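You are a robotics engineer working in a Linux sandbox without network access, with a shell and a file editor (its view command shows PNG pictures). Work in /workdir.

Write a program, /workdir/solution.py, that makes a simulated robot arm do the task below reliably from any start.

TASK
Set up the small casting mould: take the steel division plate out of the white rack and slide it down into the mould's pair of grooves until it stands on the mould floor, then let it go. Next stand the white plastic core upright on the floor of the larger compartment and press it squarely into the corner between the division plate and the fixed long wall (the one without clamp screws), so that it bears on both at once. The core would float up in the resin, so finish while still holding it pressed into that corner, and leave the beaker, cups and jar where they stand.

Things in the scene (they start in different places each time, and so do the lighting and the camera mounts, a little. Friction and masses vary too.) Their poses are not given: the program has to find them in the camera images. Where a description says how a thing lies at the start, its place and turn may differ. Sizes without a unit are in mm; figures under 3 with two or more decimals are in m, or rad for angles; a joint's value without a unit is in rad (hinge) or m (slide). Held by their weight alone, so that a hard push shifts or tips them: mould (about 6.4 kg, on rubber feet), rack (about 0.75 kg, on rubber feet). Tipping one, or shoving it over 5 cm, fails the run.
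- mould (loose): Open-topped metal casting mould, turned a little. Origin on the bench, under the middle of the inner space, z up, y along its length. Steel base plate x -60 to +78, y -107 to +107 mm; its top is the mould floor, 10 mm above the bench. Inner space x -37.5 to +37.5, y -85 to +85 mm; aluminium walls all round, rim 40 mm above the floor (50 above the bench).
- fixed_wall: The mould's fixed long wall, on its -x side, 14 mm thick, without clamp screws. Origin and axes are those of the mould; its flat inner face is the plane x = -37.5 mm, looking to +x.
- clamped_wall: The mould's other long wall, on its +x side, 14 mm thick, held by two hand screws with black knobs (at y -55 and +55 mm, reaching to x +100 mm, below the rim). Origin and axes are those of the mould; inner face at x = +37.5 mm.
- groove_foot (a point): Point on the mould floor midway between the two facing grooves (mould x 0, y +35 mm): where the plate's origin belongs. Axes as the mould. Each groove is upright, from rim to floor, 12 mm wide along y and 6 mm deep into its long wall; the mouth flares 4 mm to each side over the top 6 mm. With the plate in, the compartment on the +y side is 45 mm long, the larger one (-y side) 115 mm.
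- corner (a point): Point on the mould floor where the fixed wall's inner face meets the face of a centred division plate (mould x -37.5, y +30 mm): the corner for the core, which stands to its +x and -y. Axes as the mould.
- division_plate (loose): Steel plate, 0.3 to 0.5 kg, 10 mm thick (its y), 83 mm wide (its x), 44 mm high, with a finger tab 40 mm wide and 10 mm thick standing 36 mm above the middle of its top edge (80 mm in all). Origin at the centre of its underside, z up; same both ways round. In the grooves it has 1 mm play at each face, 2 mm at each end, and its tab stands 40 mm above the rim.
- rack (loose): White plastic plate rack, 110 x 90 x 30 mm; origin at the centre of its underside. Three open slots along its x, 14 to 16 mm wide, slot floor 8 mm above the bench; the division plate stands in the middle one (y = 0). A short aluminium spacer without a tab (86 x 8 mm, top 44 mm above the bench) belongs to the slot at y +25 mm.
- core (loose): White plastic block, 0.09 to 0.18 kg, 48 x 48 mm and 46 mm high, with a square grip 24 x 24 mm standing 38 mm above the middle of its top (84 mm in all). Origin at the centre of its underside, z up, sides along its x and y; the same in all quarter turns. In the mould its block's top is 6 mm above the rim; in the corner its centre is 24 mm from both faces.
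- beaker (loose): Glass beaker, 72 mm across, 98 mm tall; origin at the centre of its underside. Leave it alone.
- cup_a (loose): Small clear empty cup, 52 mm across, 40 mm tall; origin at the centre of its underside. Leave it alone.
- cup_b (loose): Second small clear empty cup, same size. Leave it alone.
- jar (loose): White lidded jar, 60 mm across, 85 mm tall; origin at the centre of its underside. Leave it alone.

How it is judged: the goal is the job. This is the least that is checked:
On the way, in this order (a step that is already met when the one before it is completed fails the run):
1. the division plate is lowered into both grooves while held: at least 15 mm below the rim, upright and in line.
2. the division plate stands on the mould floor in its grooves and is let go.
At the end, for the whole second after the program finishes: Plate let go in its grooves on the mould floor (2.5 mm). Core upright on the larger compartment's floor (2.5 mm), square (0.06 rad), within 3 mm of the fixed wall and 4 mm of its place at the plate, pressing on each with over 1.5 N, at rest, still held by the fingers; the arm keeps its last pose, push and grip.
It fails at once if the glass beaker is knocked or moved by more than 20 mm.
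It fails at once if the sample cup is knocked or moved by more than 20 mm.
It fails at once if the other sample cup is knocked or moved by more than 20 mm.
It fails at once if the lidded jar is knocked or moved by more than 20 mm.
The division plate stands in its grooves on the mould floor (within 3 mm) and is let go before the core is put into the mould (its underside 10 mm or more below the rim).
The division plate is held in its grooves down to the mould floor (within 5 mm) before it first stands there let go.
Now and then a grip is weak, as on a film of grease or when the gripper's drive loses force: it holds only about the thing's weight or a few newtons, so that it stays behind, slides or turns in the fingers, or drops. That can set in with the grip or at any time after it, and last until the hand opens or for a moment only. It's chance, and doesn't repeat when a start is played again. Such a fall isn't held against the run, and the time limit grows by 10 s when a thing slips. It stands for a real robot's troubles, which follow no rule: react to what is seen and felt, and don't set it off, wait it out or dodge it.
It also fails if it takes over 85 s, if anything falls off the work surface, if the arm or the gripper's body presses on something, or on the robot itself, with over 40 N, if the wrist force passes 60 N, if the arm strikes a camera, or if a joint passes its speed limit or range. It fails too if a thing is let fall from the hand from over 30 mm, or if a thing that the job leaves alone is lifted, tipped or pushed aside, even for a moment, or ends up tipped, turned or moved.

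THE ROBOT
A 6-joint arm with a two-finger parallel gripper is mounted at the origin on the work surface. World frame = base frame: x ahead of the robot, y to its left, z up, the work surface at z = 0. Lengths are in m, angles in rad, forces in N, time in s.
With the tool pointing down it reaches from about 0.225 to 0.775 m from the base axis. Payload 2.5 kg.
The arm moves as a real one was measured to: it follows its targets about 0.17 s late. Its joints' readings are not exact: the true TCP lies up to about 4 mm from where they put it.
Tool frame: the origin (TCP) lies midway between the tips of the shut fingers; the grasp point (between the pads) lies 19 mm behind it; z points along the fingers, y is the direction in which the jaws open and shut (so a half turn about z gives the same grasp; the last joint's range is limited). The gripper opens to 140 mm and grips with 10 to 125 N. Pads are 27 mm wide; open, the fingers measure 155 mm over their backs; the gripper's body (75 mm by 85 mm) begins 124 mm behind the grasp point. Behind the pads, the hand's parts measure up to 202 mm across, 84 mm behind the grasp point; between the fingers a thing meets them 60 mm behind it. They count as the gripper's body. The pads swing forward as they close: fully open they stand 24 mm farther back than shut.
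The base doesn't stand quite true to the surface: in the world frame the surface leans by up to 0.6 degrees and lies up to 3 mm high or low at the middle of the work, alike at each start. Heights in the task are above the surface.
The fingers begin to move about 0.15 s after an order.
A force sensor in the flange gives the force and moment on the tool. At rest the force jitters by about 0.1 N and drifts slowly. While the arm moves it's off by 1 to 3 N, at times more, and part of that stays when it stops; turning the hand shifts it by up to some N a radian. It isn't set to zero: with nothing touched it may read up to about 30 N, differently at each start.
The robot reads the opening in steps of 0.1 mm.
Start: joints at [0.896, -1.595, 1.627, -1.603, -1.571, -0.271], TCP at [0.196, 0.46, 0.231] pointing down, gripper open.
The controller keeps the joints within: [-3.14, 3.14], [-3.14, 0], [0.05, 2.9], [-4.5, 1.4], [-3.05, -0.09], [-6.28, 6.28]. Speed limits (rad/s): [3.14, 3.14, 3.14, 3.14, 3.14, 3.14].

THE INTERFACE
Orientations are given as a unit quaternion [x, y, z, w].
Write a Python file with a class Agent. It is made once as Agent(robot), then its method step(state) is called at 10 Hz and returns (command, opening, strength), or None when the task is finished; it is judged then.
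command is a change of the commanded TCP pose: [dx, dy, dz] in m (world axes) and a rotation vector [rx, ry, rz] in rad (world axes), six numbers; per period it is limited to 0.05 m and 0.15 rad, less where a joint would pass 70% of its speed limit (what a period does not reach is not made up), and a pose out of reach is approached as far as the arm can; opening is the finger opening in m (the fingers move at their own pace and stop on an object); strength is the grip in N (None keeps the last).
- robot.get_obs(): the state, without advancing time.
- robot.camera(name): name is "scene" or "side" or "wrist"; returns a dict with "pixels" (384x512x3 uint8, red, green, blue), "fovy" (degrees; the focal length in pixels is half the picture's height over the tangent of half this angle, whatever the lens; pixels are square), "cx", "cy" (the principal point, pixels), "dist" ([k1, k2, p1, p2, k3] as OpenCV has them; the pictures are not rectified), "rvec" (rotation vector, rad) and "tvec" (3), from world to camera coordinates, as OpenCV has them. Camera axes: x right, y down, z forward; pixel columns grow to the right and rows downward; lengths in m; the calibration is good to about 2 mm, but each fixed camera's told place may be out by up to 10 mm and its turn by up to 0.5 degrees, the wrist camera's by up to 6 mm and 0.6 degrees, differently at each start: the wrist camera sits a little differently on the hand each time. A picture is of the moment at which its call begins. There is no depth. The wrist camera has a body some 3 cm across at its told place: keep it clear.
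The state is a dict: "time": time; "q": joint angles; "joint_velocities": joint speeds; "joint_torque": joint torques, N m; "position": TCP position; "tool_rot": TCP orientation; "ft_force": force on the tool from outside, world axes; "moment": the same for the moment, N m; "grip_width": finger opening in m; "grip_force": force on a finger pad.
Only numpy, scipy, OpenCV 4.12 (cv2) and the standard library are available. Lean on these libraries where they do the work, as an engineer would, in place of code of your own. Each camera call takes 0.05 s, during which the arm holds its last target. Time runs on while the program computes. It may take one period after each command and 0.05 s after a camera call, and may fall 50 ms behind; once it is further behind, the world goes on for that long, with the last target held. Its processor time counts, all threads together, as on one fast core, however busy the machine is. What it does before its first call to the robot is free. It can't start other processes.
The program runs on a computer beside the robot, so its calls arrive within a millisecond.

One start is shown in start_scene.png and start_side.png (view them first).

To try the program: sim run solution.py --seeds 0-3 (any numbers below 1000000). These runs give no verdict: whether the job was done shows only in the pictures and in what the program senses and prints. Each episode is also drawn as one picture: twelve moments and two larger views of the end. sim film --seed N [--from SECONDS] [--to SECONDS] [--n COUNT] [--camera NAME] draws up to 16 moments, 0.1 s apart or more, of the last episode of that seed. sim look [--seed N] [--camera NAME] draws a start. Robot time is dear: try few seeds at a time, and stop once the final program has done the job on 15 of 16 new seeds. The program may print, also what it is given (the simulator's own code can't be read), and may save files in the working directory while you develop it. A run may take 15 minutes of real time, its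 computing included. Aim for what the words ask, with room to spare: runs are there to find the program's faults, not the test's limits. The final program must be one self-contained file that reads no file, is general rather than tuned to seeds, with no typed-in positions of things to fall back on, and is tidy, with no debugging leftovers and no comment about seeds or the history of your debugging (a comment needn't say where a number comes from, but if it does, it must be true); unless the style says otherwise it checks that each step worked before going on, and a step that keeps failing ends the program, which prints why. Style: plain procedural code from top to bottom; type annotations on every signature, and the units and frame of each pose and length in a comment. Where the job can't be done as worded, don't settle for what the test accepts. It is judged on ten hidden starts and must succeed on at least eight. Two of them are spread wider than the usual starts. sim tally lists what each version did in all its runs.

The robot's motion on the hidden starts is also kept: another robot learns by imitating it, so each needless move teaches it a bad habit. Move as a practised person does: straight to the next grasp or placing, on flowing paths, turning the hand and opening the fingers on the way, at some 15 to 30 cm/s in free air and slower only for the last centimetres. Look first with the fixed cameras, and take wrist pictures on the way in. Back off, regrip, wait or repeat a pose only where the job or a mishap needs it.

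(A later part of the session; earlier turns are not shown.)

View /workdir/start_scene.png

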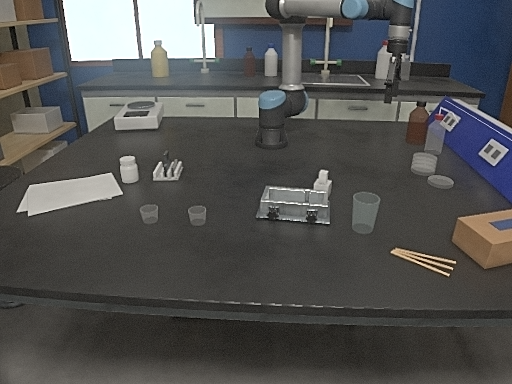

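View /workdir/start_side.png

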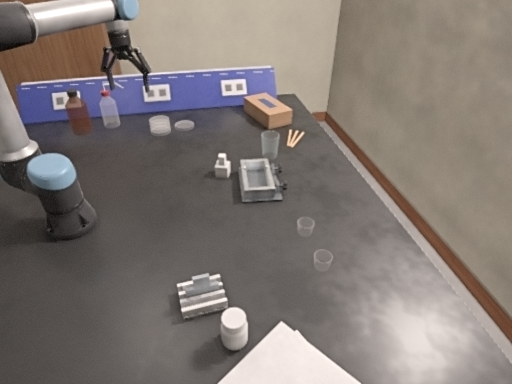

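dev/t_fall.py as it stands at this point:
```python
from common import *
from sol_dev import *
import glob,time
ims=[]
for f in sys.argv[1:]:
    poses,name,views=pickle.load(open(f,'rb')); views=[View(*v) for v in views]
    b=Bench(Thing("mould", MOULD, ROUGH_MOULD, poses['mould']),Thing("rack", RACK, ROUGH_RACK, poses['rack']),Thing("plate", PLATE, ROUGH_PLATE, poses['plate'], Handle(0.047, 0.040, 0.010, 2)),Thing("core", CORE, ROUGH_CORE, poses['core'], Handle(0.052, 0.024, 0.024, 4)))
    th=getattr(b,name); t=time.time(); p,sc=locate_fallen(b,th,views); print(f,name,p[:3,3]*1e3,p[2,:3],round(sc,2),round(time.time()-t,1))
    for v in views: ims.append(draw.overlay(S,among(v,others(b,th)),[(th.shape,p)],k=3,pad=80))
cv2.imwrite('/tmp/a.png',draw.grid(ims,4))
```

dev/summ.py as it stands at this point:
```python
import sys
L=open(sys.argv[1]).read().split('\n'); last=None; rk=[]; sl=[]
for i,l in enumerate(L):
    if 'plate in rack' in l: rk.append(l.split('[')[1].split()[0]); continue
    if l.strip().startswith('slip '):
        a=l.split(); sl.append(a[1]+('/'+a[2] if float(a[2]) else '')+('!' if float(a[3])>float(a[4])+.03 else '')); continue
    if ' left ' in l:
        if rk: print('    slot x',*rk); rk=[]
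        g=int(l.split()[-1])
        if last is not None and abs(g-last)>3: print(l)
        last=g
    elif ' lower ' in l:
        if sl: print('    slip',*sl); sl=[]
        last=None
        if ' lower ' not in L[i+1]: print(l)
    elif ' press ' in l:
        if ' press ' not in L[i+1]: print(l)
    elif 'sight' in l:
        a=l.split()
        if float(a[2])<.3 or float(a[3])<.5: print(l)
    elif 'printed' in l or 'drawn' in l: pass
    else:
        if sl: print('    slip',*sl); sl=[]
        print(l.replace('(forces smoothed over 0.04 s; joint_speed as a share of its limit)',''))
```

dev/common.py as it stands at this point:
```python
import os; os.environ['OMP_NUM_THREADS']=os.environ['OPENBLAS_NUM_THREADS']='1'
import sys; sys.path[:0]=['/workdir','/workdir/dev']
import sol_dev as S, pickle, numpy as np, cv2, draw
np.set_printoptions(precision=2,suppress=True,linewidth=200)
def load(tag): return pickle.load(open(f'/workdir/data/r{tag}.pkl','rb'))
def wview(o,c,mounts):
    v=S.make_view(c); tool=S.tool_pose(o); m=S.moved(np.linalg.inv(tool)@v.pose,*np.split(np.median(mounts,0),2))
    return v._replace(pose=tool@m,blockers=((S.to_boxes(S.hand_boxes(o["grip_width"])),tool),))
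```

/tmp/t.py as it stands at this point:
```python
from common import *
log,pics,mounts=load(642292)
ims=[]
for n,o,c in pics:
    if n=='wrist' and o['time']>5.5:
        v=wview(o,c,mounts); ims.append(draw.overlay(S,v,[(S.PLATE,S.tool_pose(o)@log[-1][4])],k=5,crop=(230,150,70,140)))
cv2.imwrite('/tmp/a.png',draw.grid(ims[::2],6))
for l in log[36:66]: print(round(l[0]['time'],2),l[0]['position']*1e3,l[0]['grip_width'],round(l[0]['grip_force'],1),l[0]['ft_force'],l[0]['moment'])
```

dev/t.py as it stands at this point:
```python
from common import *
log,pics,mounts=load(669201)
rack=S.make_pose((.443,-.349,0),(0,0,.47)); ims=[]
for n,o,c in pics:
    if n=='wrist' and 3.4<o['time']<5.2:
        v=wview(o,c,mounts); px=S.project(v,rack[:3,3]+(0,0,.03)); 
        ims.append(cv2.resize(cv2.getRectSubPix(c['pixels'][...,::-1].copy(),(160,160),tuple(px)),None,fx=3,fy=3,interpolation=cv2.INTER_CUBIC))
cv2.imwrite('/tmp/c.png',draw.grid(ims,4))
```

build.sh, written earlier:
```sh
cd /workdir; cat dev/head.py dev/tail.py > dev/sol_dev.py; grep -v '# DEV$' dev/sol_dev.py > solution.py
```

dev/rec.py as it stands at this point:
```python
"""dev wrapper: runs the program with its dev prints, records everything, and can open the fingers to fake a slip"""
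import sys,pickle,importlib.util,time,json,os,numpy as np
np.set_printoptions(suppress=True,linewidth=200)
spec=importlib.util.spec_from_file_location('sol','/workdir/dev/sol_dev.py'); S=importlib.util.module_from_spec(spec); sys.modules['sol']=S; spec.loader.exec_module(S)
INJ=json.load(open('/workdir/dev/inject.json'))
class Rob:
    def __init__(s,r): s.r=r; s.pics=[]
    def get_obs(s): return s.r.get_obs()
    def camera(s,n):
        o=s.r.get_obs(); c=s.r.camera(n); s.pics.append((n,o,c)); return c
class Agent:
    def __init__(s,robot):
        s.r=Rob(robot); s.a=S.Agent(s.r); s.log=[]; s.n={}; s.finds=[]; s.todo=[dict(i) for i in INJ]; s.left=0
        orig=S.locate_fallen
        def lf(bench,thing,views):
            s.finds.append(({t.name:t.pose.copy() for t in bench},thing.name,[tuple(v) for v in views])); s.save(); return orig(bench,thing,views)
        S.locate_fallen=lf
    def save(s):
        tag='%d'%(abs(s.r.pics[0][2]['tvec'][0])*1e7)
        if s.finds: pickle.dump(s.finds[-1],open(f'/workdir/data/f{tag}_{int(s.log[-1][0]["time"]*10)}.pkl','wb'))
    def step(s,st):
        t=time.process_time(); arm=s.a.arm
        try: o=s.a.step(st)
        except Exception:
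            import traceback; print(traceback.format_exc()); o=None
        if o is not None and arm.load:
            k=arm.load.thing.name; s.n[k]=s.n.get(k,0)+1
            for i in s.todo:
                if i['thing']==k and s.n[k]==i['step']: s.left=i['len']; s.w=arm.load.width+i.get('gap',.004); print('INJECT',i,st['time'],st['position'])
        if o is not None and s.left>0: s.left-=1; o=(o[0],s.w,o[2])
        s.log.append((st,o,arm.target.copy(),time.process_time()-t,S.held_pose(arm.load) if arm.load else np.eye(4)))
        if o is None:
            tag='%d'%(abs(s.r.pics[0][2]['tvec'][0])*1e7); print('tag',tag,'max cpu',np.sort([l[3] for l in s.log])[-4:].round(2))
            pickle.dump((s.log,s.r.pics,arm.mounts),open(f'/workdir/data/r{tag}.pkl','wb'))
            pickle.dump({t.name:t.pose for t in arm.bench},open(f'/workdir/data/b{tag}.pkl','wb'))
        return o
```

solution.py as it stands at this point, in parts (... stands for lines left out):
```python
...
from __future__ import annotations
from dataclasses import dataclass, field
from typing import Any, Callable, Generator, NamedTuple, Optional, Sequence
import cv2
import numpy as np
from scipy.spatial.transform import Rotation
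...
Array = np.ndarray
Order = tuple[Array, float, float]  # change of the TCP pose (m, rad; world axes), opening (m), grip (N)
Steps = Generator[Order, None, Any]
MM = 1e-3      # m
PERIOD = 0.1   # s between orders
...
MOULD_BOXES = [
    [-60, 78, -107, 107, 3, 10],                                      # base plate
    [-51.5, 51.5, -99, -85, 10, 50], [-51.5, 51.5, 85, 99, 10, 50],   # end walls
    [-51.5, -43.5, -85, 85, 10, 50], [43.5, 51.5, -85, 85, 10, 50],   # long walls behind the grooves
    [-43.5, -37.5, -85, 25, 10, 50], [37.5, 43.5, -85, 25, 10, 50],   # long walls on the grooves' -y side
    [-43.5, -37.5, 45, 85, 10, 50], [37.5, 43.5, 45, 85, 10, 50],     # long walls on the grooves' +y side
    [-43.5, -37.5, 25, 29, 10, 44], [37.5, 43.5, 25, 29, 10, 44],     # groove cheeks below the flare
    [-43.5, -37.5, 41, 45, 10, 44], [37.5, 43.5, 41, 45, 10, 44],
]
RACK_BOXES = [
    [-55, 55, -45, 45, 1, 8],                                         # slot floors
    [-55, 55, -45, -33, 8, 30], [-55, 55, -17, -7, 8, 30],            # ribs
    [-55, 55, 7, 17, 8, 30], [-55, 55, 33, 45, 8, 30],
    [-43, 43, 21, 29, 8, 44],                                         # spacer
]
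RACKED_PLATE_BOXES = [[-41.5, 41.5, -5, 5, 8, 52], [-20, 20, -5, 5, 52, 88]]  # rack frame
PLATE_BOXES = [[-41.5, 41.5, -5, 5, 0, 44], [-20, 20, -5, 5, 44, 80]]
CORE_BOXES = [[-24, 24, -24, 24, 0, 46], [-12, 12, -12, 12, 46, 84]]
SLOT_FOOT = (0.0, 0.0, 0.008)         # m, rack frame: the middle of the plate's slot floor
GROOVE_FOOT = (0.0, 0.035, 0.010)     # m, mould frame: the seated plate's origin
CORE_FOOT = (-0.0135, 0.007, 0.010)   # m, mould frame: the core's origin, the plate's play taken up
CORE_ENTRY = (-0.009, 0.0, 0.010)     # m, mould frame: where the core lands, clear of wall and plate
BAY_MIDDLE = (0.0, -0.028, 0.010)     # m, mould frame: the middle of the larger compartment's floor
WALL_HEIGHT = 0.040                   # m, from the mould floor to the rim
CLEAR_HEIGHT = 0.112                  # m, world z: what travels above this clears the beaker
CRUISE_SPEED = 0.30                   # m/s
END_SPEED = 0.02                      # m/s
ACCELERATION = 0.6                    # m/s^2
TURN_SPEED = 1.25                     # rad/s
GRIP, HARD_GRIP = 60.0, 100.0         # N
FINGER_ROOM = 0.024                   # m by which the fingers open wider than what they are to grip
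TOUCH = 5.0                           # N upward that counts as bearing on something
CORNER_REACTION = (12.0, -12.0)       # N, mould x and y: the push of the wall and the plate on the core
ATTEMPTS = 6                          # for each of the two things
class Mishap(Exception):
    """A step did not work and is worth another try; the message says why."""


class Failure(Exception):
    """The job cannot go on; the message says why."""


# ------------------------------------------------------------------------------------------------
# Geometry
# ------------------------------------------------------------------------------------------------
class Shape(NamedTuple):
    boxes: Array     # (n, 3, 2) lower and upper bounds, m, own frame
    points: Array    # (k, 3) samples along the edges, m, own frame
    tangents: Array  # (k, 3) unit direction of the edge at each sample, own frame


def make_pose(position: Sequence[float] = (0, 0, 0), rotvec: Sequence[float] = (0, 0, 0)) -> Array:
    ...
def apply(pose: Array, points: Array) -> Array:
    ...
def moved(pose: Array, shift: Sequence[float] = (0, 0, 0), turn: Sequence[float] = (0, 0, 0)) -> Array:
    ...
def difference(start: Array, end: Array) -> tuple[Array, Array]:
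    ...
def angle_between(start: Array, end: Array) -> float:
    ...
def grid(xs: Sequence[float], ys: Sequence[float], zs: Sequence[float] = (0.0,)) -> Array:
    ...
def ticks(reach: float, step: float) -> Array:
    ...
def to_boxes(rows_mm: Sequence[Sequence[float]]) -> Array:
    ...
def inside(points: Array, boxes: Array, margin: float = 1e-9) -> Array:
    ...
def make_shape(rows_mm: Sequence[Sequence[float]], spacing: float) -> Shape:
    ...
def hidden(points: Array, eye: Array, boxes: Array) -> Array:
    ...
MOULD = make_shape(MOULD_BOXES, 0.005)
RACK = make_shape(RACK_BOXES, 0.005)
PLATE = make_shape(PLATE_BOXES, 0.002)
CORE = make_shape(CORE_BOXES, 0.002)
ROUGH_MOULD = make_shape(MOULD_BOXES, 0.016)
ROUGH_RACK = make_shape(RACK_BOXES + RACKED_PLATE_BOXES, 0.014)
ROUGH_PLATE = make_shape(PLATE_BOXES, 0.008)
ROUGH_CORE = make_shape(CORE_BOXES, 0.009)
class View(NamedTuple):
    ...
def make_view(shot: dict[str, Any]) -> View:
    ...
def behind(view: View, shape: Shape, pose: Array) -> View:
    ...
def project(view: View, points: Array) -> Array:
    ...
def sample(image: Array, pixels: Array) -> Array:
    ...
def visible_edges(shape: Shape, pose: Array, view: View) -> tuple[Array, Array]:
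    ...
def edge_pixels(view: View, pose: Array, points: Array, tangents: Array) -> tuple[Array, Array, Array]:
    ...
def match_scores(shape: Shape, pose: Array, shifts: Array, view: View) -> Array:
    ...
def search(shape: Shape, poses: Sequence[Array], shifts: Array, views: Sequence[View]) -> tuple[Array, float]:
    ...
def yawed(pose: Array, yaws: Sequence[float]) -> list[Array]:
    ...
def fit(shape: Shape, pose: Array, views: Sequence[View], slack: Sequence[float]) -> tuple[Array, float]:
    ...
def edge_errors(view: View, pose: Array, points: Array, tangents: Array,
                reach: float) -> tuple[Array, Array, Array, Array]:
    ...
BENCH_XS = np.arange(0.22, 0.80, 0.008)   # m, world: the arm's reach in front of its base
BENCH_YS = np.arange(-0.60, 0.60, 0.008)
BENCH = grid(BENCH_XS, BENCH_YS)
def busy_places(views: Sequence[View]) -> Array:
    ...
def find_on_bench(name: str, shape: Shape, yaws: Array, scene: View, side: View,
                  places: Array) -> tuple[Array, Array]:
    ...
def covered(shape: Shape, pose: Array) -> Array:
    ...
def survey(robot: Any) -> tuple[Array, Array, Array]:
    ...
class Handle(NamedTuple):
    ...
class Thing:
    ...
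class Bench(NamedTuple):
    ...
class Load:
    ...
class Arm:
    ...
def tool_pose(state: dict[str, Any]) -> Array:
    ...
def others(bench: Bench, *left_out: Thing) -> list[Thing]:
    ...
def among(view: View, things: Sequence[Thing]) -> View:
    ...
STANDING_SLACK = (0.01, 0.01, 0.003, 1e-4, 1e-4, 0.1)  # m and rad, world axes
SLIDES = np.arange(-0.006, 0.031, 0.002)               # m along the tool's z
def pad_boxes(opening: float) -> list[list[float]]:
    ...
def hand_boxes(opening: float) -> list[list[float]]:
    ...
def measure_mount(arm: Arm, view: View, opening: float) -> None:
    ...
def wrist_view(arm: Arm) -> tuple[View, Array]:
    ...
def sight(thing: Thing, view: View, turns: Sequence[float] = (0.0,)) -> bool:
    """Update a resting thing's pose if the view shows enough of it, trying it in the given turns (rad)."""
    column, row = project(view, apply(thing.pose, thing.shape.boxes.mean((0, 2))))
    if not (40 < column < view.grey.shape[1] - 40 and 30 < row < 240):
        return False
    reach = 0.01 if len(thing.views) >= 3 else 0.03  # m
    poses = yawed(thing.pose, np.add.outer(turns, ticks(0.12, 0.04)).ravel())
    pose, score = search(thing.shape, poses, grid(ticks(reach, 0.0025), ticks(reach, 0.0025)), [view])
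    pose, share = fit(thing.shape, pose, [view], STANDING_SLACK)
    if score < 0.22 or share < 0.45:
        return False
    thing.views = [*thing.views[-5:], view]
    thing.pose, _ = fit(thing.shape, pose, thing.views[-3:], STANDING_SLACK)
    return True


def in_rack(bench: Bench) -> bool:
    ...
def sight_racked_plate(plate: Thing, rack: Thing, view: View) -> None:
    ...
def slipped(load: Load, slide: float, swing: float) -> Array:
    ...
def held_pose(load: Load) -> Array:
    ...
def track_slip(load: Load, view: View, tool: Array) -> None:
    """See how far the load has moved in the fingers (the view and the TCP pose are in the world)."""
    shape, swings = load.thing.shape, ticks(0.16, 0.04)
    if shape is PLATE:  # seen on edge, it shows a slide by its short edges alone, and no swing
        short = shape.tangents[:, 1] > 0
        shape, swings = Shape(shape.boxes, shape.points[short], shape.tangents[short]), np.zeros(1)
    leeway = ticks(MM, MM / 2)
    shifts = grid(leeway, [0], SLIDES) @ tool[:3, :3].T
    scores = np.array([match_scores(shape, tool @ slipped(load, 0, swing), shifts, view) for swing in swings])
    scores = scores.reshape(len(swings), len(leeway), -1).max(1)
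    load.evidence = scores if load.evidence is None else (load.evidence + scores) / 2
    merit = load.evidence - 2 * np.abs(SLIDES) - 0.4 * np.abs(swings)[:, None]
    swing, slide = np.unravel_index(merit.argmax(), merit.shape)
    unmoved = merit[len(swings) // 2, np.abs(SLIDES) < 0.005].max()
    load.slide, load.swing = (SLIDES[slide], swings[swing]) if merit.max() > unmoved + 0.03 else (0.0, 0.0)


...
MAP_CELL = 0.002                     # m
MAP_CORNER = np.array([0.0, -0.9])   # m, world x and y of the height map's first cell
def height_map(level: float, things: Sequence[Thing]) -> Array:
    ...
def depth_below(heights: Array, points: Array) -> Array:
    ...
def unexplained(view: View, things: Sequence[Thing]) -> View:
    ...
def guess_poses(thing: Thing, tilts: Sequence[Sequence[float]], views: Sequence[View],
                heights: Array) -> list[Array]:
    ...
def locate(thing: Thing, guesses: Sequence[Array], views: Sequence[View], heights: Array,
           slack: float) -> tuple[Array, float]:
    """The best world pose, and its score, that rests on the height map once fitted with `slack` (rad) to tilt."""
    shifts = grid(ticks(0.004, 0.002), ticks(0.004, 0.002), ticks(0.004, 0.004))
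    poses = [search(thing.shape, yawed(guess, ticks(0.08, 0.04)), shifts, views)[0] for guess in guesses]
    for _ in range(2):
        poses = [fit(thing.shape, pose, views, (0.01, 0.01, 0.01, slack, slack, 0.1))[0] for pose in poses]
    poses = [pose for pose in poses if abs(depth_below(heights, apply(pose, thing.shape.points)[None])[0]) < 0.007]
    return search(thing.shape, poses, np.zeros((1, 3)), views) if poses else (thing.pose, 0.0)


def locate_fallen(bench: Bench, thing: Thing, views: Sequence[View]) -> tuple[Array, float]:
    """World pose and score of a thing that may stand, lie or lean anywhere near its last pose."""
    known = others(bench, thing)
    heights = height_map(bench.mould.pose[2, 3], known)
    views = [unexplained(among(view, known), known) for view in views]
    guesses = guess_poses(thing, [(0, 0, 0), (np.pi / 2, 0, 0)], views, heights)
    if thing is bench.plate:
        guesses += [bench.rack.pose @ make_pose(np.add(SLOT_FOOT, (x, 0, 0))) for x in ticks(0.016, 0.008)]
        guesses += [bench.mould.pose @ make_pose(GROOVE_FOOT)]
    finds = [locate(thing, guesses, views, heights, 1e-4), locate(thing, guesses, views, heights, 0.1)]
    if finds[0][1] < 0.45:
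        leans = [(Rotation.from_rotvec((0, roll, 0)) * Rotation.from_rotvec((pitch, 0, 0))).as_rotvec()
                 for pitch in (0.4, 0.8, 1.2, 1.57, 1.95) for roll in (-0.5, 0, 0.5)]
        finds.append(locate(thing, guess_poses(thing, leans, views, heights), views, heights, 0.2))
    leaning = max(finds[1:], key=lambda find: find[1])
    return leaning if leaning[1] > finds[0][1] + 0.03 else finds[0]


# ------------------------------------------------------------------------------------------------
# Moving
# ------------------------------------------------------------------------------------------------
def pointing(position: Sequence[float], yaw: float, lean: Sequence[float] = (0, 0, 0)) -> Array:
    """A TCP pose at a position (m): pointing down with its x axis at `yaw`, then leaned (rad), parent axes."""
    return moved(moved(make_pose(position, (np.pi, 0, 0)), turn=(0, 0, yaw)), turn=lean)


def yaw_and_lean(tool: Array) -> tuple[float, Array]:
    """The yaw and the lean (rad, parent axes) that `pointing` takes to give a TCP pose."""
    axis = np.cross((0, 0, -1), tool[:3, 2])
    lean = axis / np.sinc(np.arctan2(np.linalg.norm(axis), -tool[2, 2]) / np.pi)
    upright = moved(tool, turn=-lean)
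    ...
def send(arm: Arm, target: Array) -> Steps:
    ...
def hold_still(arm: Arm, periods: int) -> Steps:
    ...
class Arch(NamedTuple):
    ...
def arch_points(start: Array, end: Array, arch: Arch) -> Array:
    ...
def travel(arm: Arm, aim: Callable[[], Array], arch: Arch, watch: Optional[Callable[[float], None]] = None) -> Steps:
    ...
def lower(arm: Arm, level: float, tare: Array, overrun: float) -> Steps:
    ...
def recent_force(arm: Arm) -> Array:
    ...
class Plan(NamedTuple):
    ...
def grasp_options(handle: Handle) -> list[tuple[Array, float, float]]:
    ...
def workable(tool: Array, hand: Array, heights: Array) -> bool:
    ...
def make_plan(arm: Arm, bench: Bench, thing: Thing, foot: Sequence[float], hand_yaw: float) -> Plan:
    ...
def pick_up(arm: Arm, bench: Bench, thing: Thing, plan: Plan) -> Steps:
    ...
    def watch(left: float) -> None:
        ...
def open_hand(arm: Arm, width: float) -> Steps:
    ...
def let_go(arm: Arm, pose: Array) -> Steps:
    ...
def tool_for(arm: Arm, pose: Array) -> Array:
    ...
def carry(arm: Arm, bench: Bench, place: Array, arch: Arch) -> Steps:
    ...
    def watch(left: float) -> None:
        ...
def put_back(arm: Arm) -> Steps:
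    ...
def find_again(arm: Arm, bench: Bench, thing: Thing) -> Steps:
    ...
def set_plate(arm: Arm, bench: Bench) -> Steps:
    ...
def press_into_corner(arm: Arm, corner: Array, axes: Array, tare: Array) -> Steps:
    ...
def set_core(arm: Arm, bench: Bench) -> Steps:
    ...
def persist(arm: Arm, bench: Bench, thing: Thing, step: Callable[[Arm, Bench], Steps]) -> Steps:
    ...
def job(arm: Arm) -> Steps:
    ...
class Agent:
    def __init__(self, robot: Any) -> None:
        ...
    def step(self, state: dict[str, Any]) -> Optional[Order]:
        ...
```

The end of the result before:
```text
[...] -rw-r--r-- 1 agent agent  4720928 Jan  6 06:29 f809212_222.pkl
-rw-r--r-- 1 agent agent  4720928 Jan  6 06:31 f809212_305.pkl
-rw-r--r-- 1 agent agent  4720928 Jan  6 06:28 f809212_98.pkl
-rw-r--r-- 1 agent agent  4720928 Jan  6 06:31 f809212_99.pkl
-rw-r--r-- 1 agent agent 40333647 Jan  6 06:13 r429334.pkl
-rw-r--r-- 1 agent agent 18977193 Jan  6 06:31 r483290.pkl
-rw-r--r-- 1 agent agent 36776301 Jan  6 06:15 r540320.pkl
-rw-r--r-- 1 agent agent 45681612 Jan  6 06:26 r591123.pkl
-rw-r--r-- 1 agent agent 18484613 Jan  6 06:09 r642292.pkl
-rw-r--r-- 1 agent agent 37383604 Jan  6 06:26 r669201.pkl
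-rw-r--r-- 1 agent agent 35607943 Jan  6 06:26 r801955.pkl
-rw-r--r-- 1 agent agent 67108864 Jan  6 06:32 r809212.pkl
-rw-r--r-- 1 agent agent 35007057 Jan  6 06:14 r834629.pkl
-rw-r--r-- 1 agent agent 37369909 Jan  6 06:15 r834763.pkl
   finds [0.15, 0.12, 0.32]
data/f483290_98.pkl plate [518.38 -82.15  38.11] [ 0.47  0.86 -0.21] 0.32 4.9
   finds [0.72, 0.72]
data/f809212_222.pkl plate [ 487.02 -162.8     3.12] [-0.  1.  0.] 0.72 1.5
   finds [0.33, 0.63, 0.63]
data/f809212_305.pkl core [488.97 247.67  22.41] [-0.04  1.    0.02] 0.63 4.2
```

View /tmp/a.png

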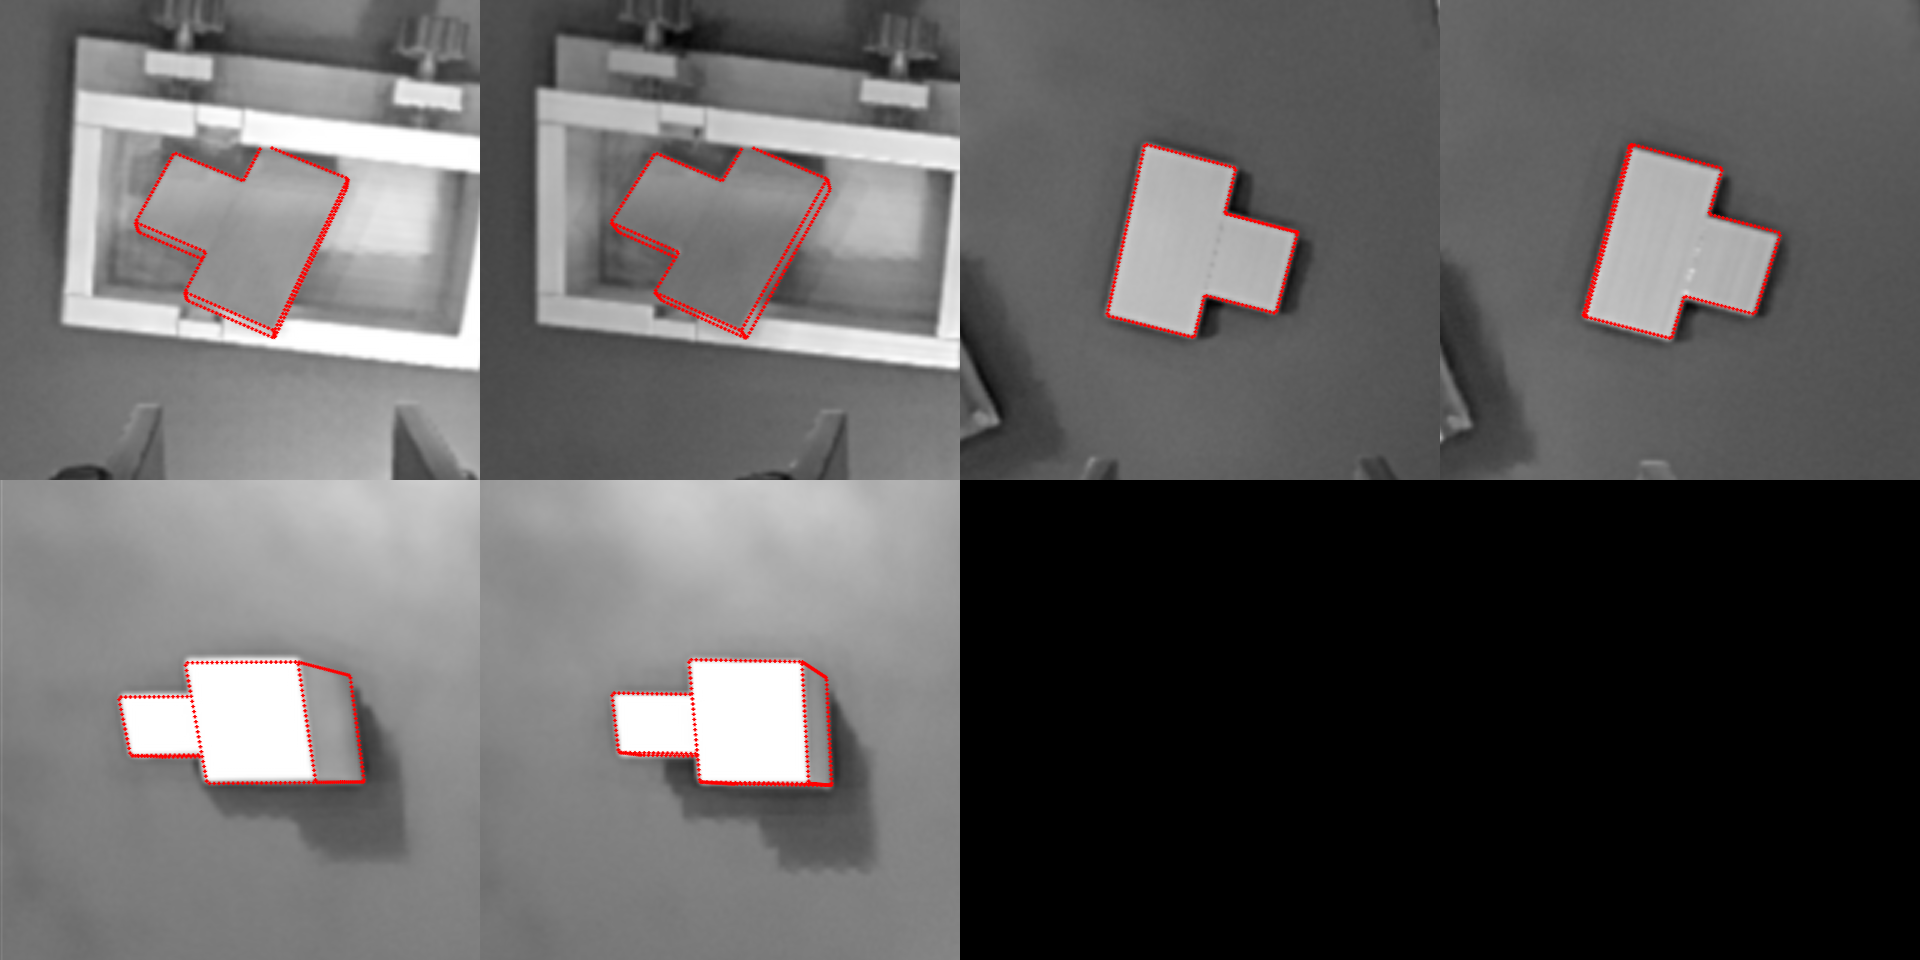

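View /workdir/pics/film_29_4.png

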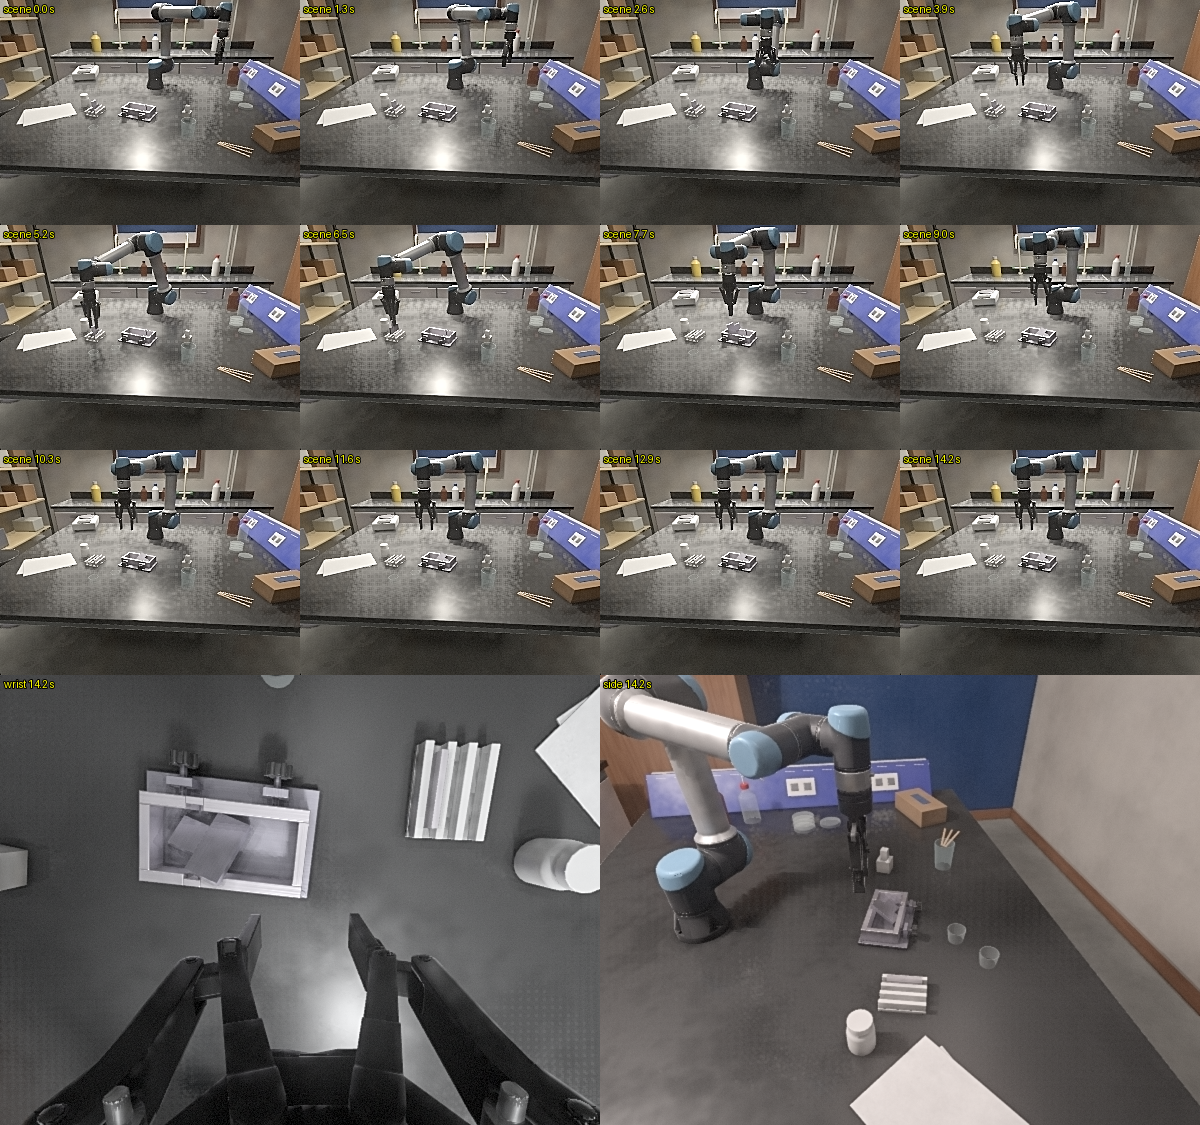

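```bash
cd /workdir; python3 - <<'E'
s=open('dev/tail.py').read()
a=s.index("    finds = [locate("); b=s.index("# ------------------------------------------------------------------------------------------------\n# Moving")
s=s[:a]+'''    pose, score = locate(thing, guesses, views, heights, 0.1)
    if score < 0.45:
        leans = [(Rotation.from_rotvec((0, roll, 0)) * Rotation.from_rotvec((pitch, 0, 0))).as_rotvec()
                 for pitch in (0.4, 0.8, 1.2, 1.57, 1.95) for roll in (-0.5, 0, 0.5)]
        print("   stable", round(score, 2))  # DEV
        pose, score = locate(thing, [pose, *guess_poses(thing, leans, views, heights)], views, heights, 0.2)
    # Lying or standing square on a face is likelier than a slight lean.
    nearest = np.abs(pose[2, :3]).argmax()
    square = moved(pose, turn=np.cross(pose[:3, nearest] * np.sign(pose[2, nearest]), (0, 0, 1)))
    square, square_score = locate(thing, [square], views, heights, 1e-4)
    print("   finds", round(score, 2), round(square_score, 2))  # DEV
    return (square, square_score) if square_score > score - 0.05 else (pose, score)


'''+s[b:]
open('dev/tail.py','w').write(s)
r=open('dev/rec.py').read()
r=r.replace("pickle.dump((s.log,s.r.pics,","pickle.dump((s.log,s.r.pics[:100],")
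r=r.replace("if i['thing']==k and s.n[k]==i['step']: s.left","if i['thing']==k and s.n[k]>=i['step'] and st['position'][2]<i.get('below',9) and not i.get('done'): i['done']=1; s.left")
open('dev/rec.py','w').write(r)
E
sh dev/build.sh; python3 dev/t_fall.py data/f*
echo '[{"thing":"plate","step":14,"below":0.112,"len":3},{"thing":"core","step":14,"below":0.125,"len":3}]' > dev/inject.json
sim run dev/rec.py --seeds 10 > /tmp/o.txt; python3 dev/summ.py /tmp/o.txt; tail -2 /tmp/o.txt
echo '[{"thing":"plate","step":1,"len":3},{"thing":"core","step":1,"len":3}]' > dev/inject.json
sim run dev/rec.py --seeds 11 > /tmp/o2.txt; python3 dev/summ.py /tmp/o2.txt; tail -2 /tmp/o2.txt
```

```text
   stable 0.12
   finds 0.32 0.0
data/f483290_98.pkl plate [518.38 -82.15  38.11] [ 0.47  0.86 -0.21] 0.32 3.9
   finds 0.69 0.69
data/f809212_127.pkl plate [ 486.69 -162.33    2.52] [-0.  1.  0.] 0.69 1.1
   finds 0.72 0.72
data/f809212_222.pkl plate [ 487.01 -162.8     3.1 ] [0. 1. 0.] 0.72 1.5
   finds 0.63 0.0
data/f809212_305.pkl core [488.97 247.68  22.41] [-0.04  1.    0.02] 0.63 1.5
   stable 0.3
   finds 0.3 0.27
data/f809212_98.pkl plate [ 613.68 -551.98    2.78] [-0.  0.  1.] 0.27 3.6
   finds 0.75 0.75
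data/f809212_99.pkl plate [ 532.01 -173.35    2.2 ] [-0.  1.  0.] 0.75 1.0
seed 10: ran (41.03 s, 1.78 s of it while the program computed)
  peaks : {'wrist_N': 37.61, 'joint_speed': 0.47}
    slot x 5.1 4.6 4.2 4.5 4. 4.
    slip -4 -4 -4 -4 -4 -4 -4 -4 -4 -4 -4 -4
    INJECT {'thing': 'plate', 'step': 14, 'below': 0.112, 'len': 3, 'done': 1} 8.0833 [0.63783699 0.12638514 0.10836875]
    8.53 lower 45.26 [-0.5 -0.3  3. ]
    At 8.6 s the plate slipped out of the fingers.
       stable 0.34
       finds 0.34 0.34
       found [638.5 125.8   8.3] [0. 0. 1.] 0.34
    slip 0 0 -4 -4 -4 -4
    19.48 lower -2.29 [-1.9 -0.4  9.8]
    The plate stands in its grooves (19.8 s).
    slip 0 0 0 2 2 2 2 2 2 0 0 0
    INJECT {'thing': 'core', 'step': 14, 'below': 0.125, 'len': 3, 'done': 1} 25.4833 [0.62078397 0.09386549 0.12186233]
    25.73 left 0.011 grip 0.0276 0
    slip 2 2
    At 26.2 s the hand bumped into something.
    30.43 lower 22.14 [ 1.4  0.  10.8]
    slip 0 0 0 0 0 0 0 0 0 0 0 0 0 0
    37.68 lower -1.74 [-1.3  0.8  5.4]
    39.68 press [-1.03  1.56 -1.67] [ 12.1 -11.9   4.4]
    slip 0
    The core is held pressed into the corner (39.7 s).
    tag 536674 max cpu [0.09 0.1  1.32 3.62]
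1 run

seed 10 drawn, picture: /workdir/pics/film_30_10.png
1 run
seed 11: ran (27.37 s, 0.33 s of it while the program computed)
  peaks : {'wrist_N': 18.4, 'joint_speed': 0.36}
    slot x -3.3 -3.5 -3.7 -3.8 -3.5 -3.4 -3.3 -3.4 -3.5 -3.5 -3.5
    slip -2
    INJECT {'thing': 'plate', 'step': 1, 'len': 3, 'done': 1} 4.125 [0.3786316  0.4241234  0.05343288]
    4.38 left 0.409 grip 0.0136 0
    slip 0 2
    At 4.6 s the plate is slipping in the fingers.
    At 4.8 s the plate slipped out of the fingers.
    slot x -0.8 -4.3 -4.1
    6.33 left 0.428 grip 0.0079 61
       sight mould 0.46 0.49 [481.8  98.6   1.1] -0.374
       sight mould 0.51 0.39 [481.8  98.4   1.3] -0.379
    slip -2 -2 -2 -2 -2 -4 -4 -2 -2 -2 -2 -2
    12.12 lower 0.58 [-1.4  1.1 11.3]
    The plate stands in its grooves (12.4 s).
       sight core 0.48 0.41 [ 431.  -355.7   -1.3] 0.392
       sight core 0.44 0.43 [ 433.1 -355.6   -1.2] 0.416
       sight core 0.46 0.34 [ 433.7 -357.1    0.1] 0.465
    slip -2
    INJECT {'thing': 'core', 'step': 1, 'len': 3, 'done': 1} 16.475 [ 0.43388241 -0.35562857  0.04907485]
    16.73 left 0.644 grip 0.0276 0
    slip 0 0/-0.04
    At 17.0 s the core is slipping in the fingers.
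    At 17.1 s the core slipped out of the fingers.
    18.82 left 0.662 grip 0.0221 60
    slip 0 0 0 0 0 0 0 0 0 2 0 2 2 2 0 2
    23.93 lower 0.28 [-4.  -0.3 13.1]
    26.02 press [0.38 1.69 0.52] [ 12.3 -11.6   8.6]
    slip 0
    The core is held pressed into the corner (26.0 s).
    tag 817665 max cpu [0.09 0.12 0.16 0.79]
1 run

seed 11 drawn, picture: /workdir/pics/film_31_11.png
1 run
```

```bash
cd /workdir; cat > dev/t.py <<'E'
from common import *
from sol_dev import *
for f in ('f809212_305','f809212_98','f483290_98'):
    poses,name,views=pickle.load(open(f'data/{f}.pkl','rb')); print({k:round(v[2,3]*1e3,1) for k,v in poses.items()})
log,pics,mounts=load(817665); b=pickle.load(open('data/b817665.pkl','rb'))
T=np.array([l[0]['time'] for l in log]); ims=[]
core=make_pose((.4335,-.356,-.001),(0,0,.44))
for n,o,c in pics:
    if n!='wrist': continue
    v=wview(o,c,mounts)
    if 14.9<o['time']<16.2:
        p,sc=search(CORE,yawed(core,ticks(.12,.04)),grid(ticks(.01,.002),ticks(.01,.002)),[v]); p,sh=fit(CORE,p,[v],STANDING_SLACK); print(o['time'],sc,sh,p[:3,3]*1e3)
        ims.append(draw.overlay(S,v,[(CORE,p)],k=5,pad=40))
    for th,t0,w in((PLATE,4.1,.01),(CORE,16.4,.024)):
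      if t0<o['time']<t0+.7:
        lp=log[np.searchsorted(T,t0)][4]; L=Load(Thing('x',th,th,np.eye(4)),w,np.eye(4),lp); print('rise',(o['position'][2]-log[np.searchsorted(T,t0)][0]['position'][2])*1e3)
        track_slip(L,v._replace(blockers=((to_boxes(hand_boxes(w)),tool_pose(o)),)),tool_pose(o)); print(L.evidence[len(L.evidence)//2])
cv2.imwrite('/tmp/a.png',draw.grid(ims,5))
E
python3 dev/t.py
```

View /tmp/a.png

```text
{'mould': np.float64(-8.6), 'rack': np.float64(-7.3), 'plate': np.float64(6.6), 'core': np.float64(133.2)}
{'mould': np.float64(0.0), 'rack': np.float64(-5.4), 'plate': np.float64(4.5), 'core': np.float64(0.0)}
{'mould': np.float64(-4.5), 'rack': np.float64(-7.8), 'plate': np.float64(111.4), 'core': np.float64(-3.5)}
rise 0.0
   slip -2 0.00 0.19 0.19
[ 0.15  0.19  0.19  0.18  0.17  0.12  0.04 -0.04 -0.08 -0.09 -0.09 -0.09 -0.09 -0.09 -0.09 -0.11 -0.13 -0.15 -0.16]
rise 3.713951860324083
   slip 0 0.00 0.23 0.23
[ 0.09  0.17  0.21  0.23  0.23  0.21  0.16  0.04 -0.05 -0.08 -0.09 -0.07 -0.05 -0.04 -0.04 -0.04 -0.04 -0.05 -0.07]
rise 28.277167670842804
   slip 16 0.00 0.11 -0.10
[-0.08 -0.09 -0.12 -0.12 -0.11 -0.1  -0.09 -0.06 -0.02  0.03  0.11  0.14  0.15  0.13  0.13  0.14  0.15  0.15  0.1 ]
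rise 51.85996877940019
   slip 12 0.00 -0.07 -0.11
[-0.16 -0.16 -0.16 -0.15 -0.15 -0.1  -0.07 -0.06 -0.06 -0.05 -0.07 -0.11 -0.16 -0.19 -0.15 -0.11 -0.08 -0.06 -0.06]
14.925 0.480978786945343 0.31643485234571483 [ 433.69 -357.07   -0.44]
15.175 0.5292335152626038 0.5555345493722871 [ 433.67 -356.45    0.34]
15.425 0.4914858341217041 0.8467398634956833 [ 434.31 -355.63   -2.06]
15.675 0.4677658677101135 0.8999893305792226 [ 434.35 -355.18   -2.76]
15.925 0.44959768652915955 0.8830966045204098 [ 434.16 -354.81   -3.89]
rise 0.0
   slip -2 0.00 0.46 0.46
[0.42 0.46 0.46 0.45 0.44 0.43 0.39 0.34 0.3  0.26 0.22 0.19 0.17 0.15 0.14 0.13 0.13 0.12 0.11]
rise 3.7301142754021175
   slip 0 0.00 0.37 0.37
[0.25 0.29 0.34 0.37 0.36 0.35 0.34 0.32 0.27 0.23 0.19 0.16 0.17 0.17 0.17 0.17 0.17 0.16 0.15]
rise 28.190950195915484
   slip 22 0.00 0.42 0.19
[0.18 0.16 0.15 0.15 0.17 0.2  0.22 0.25 0.27 0.29 0.31 0.35 0.39 0.43 0.47 0.47 0.47 0.46 0.45]
```

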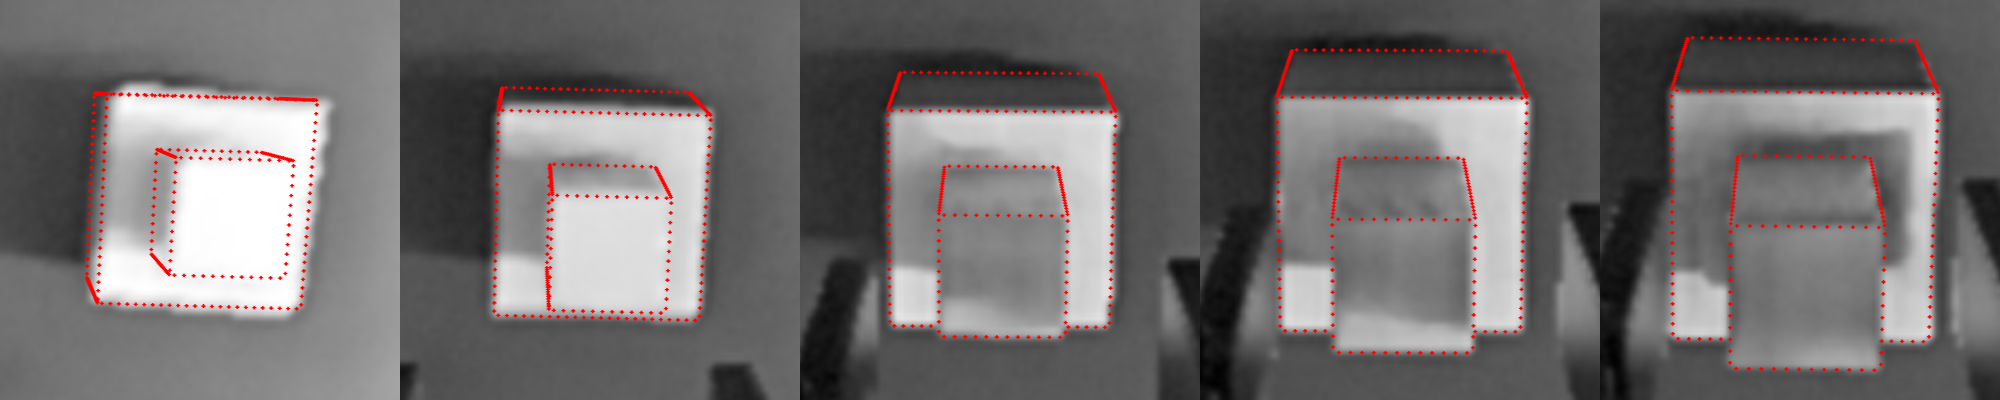

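```bash
cd /workdir; python3 - <<'E'
s=open('dev/tail.py').read()
s=s.replace("share < 0.45","share < 0.4").replace("(load.evidence + scores) / 2","0.4 * load.evidence + 0.6 * scores")
s=s.replace("[0]) < 0.007]","[0]) < 0.009]")
a=s.index("def locate_fallen"); b=s.index("# ------------------------------------------------------------------------------------------------\n# Moving")
s=s[:a]+'''def locate_fallen(bench: Bench, thing: Thing, views: Sequence[View]) -> tuple[Array, float]:
    """World pose and score of a thing that may stand, lie or lean anywhere near its last pose."""
    known = others(bench, thing)
    heights = height_map(np.mean([other.pose[2, 3] for other in known if other is not bench.plate]), known)
    views = [unexplained(among(view, known), known) for view in views]
    if thing is bench.plate:
        slots = [bench.rack.pose @ make_pose(np.add(SLOT_FOOT, (x, 0, 0))) for x in ticks(0.016, 0.008)]
        pose, score = locate(thing, [*slots, bench.mould.pose @ make_pose(GROOVE_FOOT)], views, heights, 1e-4)
        print("   slots", round(score, 2))  # DEV
        if score > 0.2:
            return pose, score
    pose, score = locate(thing, guess_poses(thing, [(0, 0, 0), (np.pi / 2, 0, 0)], views, heights), views, heights, 0.1)
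    if score < 0.45:
        leans = [(Rotation.from_rotvec((0, roll, 0)) * Rotation.from_rotvec((pitch, 0, 0))).as_rotvec()
                 for pitch in (0.4, 0.8, 1.2, 1.57, 1.95) for roll in (-0.5, 0, 0.5)]
        print("   stable", round(score, 2))  # DEV
        pose, score = locate(thing, [pose, *guess_poses(thing, leans, views, heights)], views, heights, 0.2)
    # Resting square on a face is likelier than a slight lean.
    nearest = np.abs(pose[2, :3]).argmax()
    square = moved(pose, turn=np.cross(pose[:3, nearest] * np.sign(pose[2, nearest]), (0, 0, 1)))
    square, square_score = locate(thing, [square], views, heights, 1e-4)
    print("   finds", round(score, 2), round(square_score, 2))  # DEV
    return (square, square_score) if square_score > score - 0.05 else (pose, score)


'''+s[b:]
open('dev/tail.py','w').write(s)
E
sh dev/build.sh; python3 dev/t_fall.py data/f*
echo '[]' > dev/inject.json
sim run dev/rec.py --seeds 12-19 > /tmp/o.txt; cp /tmp/o.txt data/o2.txt; python3 dev/summ.py /tmp/o.txt
```

```text
   slots 0.01
   stable 0.23
   finds 0.32 0.0
data/f483290_98.pkl plate [518.38 -82.15  38.11] [ 0.47  0.86 -0.21] 0.32 3.8
   slots 0.34
data/f536674_111.pkl plate [638.46 125.79   8.32] [-0.  0.  1.] 0.34 0.3
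   slots 0.03
   finds 0.69 0.69
data/f809212_127.pkl plate [ 486.69 -162.32    2.55] [0. 1. 0.] 0.69 1.4
   slots 0.0
   finds 0.72 0.72
data/f809212_222.pkl plate [ 487.02 -162.8     3.17] [0. 1. 0.] 0.72 1.0
   finds 0.64 0.0
data/f809212_305.pkl core [488.85 247.62  22.52] [-0.04  1.    0.02] 0.64 0.9
   slots 0.18
   stable 0.3
   finds 0.26 0.0
data/f809212_98.pkl plate [ 467.62 -523.6    30.63] [ 0.44  0.88 -0.16] 0.26 3.7
   slots 0.0
   finds 0.75 0.75
data/f809212_99.pkl plate [ 532.01 -173.34    2.16] [-0.  1.  0.] 0.75 1.1
seed 12: ran (24.2 s, 0.2 s of it while the program computed)
  peaks : {'wrist_N': 20.84, 'joint_speed': 0.36}
    slot x -3.3 -3.9 -3. -3.3 -4. -4.2
    5.50 left 0.343 grip 0.0091 26
    5.75 left 0.301 grip 0.0091 12
    slip 0 4 28
    At 5.8 s the plate is slipping in the fingers.
    At 5.9 s the plate slipped out of the fingers.
    slot x 0.2 -3.9 -4.1
    7.60 left 0.361 grip 0.0081 60
    slip 0 0 0 0 0 0 0 0 0 0 0
    13.15 lower 0.41 [-2.6  1.  13.2]
    The plate stands in its grooves (13.4 s).
    slip 6 6 6 6 6 6 6 6 6 6 6 6 6 6 6
    21.45 lower 4.30 [-2.6  1.7 15.8]
    22.85 press [-0.94  0.55  4.61] [ 11.2 -12.2   5. ]
    slip 6
    The core is held pressed into the corner (22.9 s).
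    tag 950372 max cpu [0.09 0.09 0.11 0.68]
seed 13: ran (23.93 s, 0.23 s of it while the program computed)
  peaks : {'wrist_N': 25.83, 'joint_speed': 0.51}
    slot x -1.1 -1.2 -1. -0.7 -1.1 -1.2 -1.2
    slip -4 -2 -2 0 -2 0 -2 -2 -2 0 -2
    10.43 lower 0.27 [-2.7  0.6 10. ]
    The plate stands in its grooves (10.7 s).
    14.28 left 0.504 grip 0.0233 21
    14.53 left 0.462 grip 0.0234 11
    slip 2 2 10
    At 14.5 s the core is slipping in the fingers.
    At 14.7 s the core slipped out of the fingers.
    16.38 left 0.523 grip 0.0218 61
    slip 2 2 2 2 2 2 2 2 2 0 2 2 2 2
    20.78 lower 2.47 [-3.9  0.4 21.2]
    22.58 press [0.09 0.45 2.81] [ 12.2 -12.4   6.9]
    slip 2
    The core is held pressed into the corner (22.6 s).
    tag 544316 max cpu [0.09 0.11 0.12 0.78]
seed 14: ran (21.95 s, 0.25 s of it while the program computed)
  peaks : {'wrist_N': 16.36, 'joint_speed': 0.22}
    slot x 4. 4. 4.7 4.7 4.3 3.8 3.7 3.6
    slip -2 -4 -4 -2 -2 -2 -2 -2 0 0 0 0 0
    9.55 lower -0.86 [-1.  -2.1  6.9]
    The plate stands in its grooves (9.8 s).
    slip 0 0 0 0 0 0 0 0 0 2 2 0 2 2 2
    19.00 lower 0.10 [-0.8 -0.9  6.3]
    20.60 press [-1.74  1.46  0.46] [ 11.  -10.9   4.8]
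    slip 0
    The core is held pressed into the corner (20.6 s).
    tag 660558 max cpu [0.1  0.1  0.1  0.77]
seed 15: ran (21.23 s, 0.23 s of it while the program computed)
  peaks : {'wrist_N': 18.61, 'joint_speed': 0.23}
       sight rack 0.38 0.42 [423.6 168.3   0.3] 2.726
       sight rack 0.37 0.43 [424.3 169.1   1.6] -0.413
       sight rack 0.42 0.40 [424.5 168.1   1.7] -0.434
    slot x 5.8 6.7 7.8 7.8 5.1 7.3
       sight mould 0.36 0.40 [657.1 101.8  -2. ] -0.337
       sight mould 0.49 0.45 [657.5 101.4  -4. ] -0.37
       sight mould 0.44 0.47 [655.7 102.1  -2.3] -0.369
    slip 2 0 2 0 2 2 2 2 2 0 0
    9.48 lower 2.80 [-2.6 -0.4 12.3]
    The plate stands in its grooves (9.8 s).
       sight core 0.40 0.42 [ 486.9 -274.6   -1. ] -0.168
       sight core 0.44 0.36 [ 487.2 -276.1   -1.6] -0.185
       sight core 0.45 0.39 [ 486.6 -280.5    0. ] -0.218
       sight core 0.44 0.48 [ 488.6 -279.2   -0.5] -0.201
    slip 2 2 2 2 2 2 2 2 2 2 2 2 2 2 2
    18.58 lower 1.53 [-2.   0.5 12.5]
    19.88 press [-0.9  -0.07  1.96] [ 11.2 -13.1   5.3]
    slip 0
    The core is held pressed into the corner (19.9 s).
    tag 437922 max cpu [0.09 0.1  0.13 0.73]
seed 16: ran (22.15 s, 0.45 s of it while the program computed)
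  peaks : {'wrist_N': 16.56, 'joint_speed': 0.47}
    slot x 3.2 2.9 2.5 2.1 1.7 2.8
    slip -4 -4 -4 -4 -2 -2 -2 -2 -2 -2 -2
    11.10 lower -0.25 [-3.2  0.4 12.3]
    The plate stands in its grooves (11.4 s).
    slip 2 2 2 2 2 2 2 2 2 2 2 2 4 2 4 4
    19.20 lower 1.49 [-3.2  1.2 13.1]
    20.80 press [-0.23  1.3   1.77] [ 10.6 -12.    6.7]
    slip 2
    The core is held pressed into the corner (20.8 s).
    tag 598155 max cpu [0.08 0.08 0.1  0.8 ]
seed 17: ran (21.05 s, 0.4 s of it while the program computed)
  peaks : {'wrist_N': 17.65, 'joint_speed': 0.41}
    slot x -16.3 8.6 -8.7 -8.5 -8.3 -7.9 -8.2 -7.9 -7.8
    3.80 left 0.464 grip 0.0076 66
    slip 0 2 2 2 2 2 2 2 2 2 2 2 2
    9.30 lower 3.29 [-2.   1.1 12.1]
    The plate stands in its grooves (9.6 s).
    slip 0 0 0 0 0 0 0 0 2 2 2 2 2 2
    18.10 lower 0.00 [-1.7  0.4  6. ]
    19.70 press [-0.49  1.27  0.27] [ 10.5 -12.2   5.7]
    slip 0
    The core is held pressed into the corner (19.7 s).
    tag 517993 max cpu [0.08 0.1  0.11 0.72]
seed 18: ran (22.68 s, 0.43 s of it while the program computed)
  peaks : {'wrist_N': 19.22, 'joint_speed': 0.48}
    slot x 6.2 6.7 6.8 7.4 6.9 6.5 6.4 6.8 6.5 6.5
    slip -2 -2 0 0 0 0 0 0 0 0 0
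    9.48 lower 0.67 [-2.3  0.3 14. ]
    The plate stands in its grooves (9.8 s).
    slip 2 2 0 0 0 0 0 0 0 0 0 0 0 2 0 0 0
    19.53 lower -0.33 [-3.2 -0.2 15.8]
    21.33 press [-0.33  0.87  0.04] [ 12.5 -12.2   6.8]
    slip 0
    The core is held pressed into the corner (21.3 s).
    tag 670028 max cpu [0.09 0.09 0.1  0.78]
seed 19: ran (21.08 s, 0.43 s of it while the program computed)
  peaks : {'wrist_N': 17.87, 'joint_speed': 0.31}
       sight rack 0.45 0.47 [554.9 397.7  -0.5] -0.008
       sight rack 0.49 0.49 [555.4 398.1  -0.5] -0.009
    slot x 0.7 0.4 -0.1 0.7 -1.6 -1.4 1.7
    slip -2 -2 -2 -2 -2 -2 -2 -2 -2 0 0 0
    9.78 lower 1.53 [-2.9  0.4 13.5]
    The plate stands in its grooves (10.1 s).
       sight core 0.49 0.35 [ 392.1 -186.5   -2.4] -0.059
       sight core 0.41 0.38 [ 392.1 -186.6    0.8] -0.054
    slip 0 0 0 0 0 0 2 0 2 2 2 0 2
    17.83 lower 2.80 [-0.8 -0.6  6.4]
    19.73 press [-0.72  0.93  2.96] [ 12.4 -12.1   5.8]
    slip 2
    The core is held pressed into the corner (19.7 s).
    tag 633520 max cpu [0.1  0.11 0.11 0.73]
8 run
```

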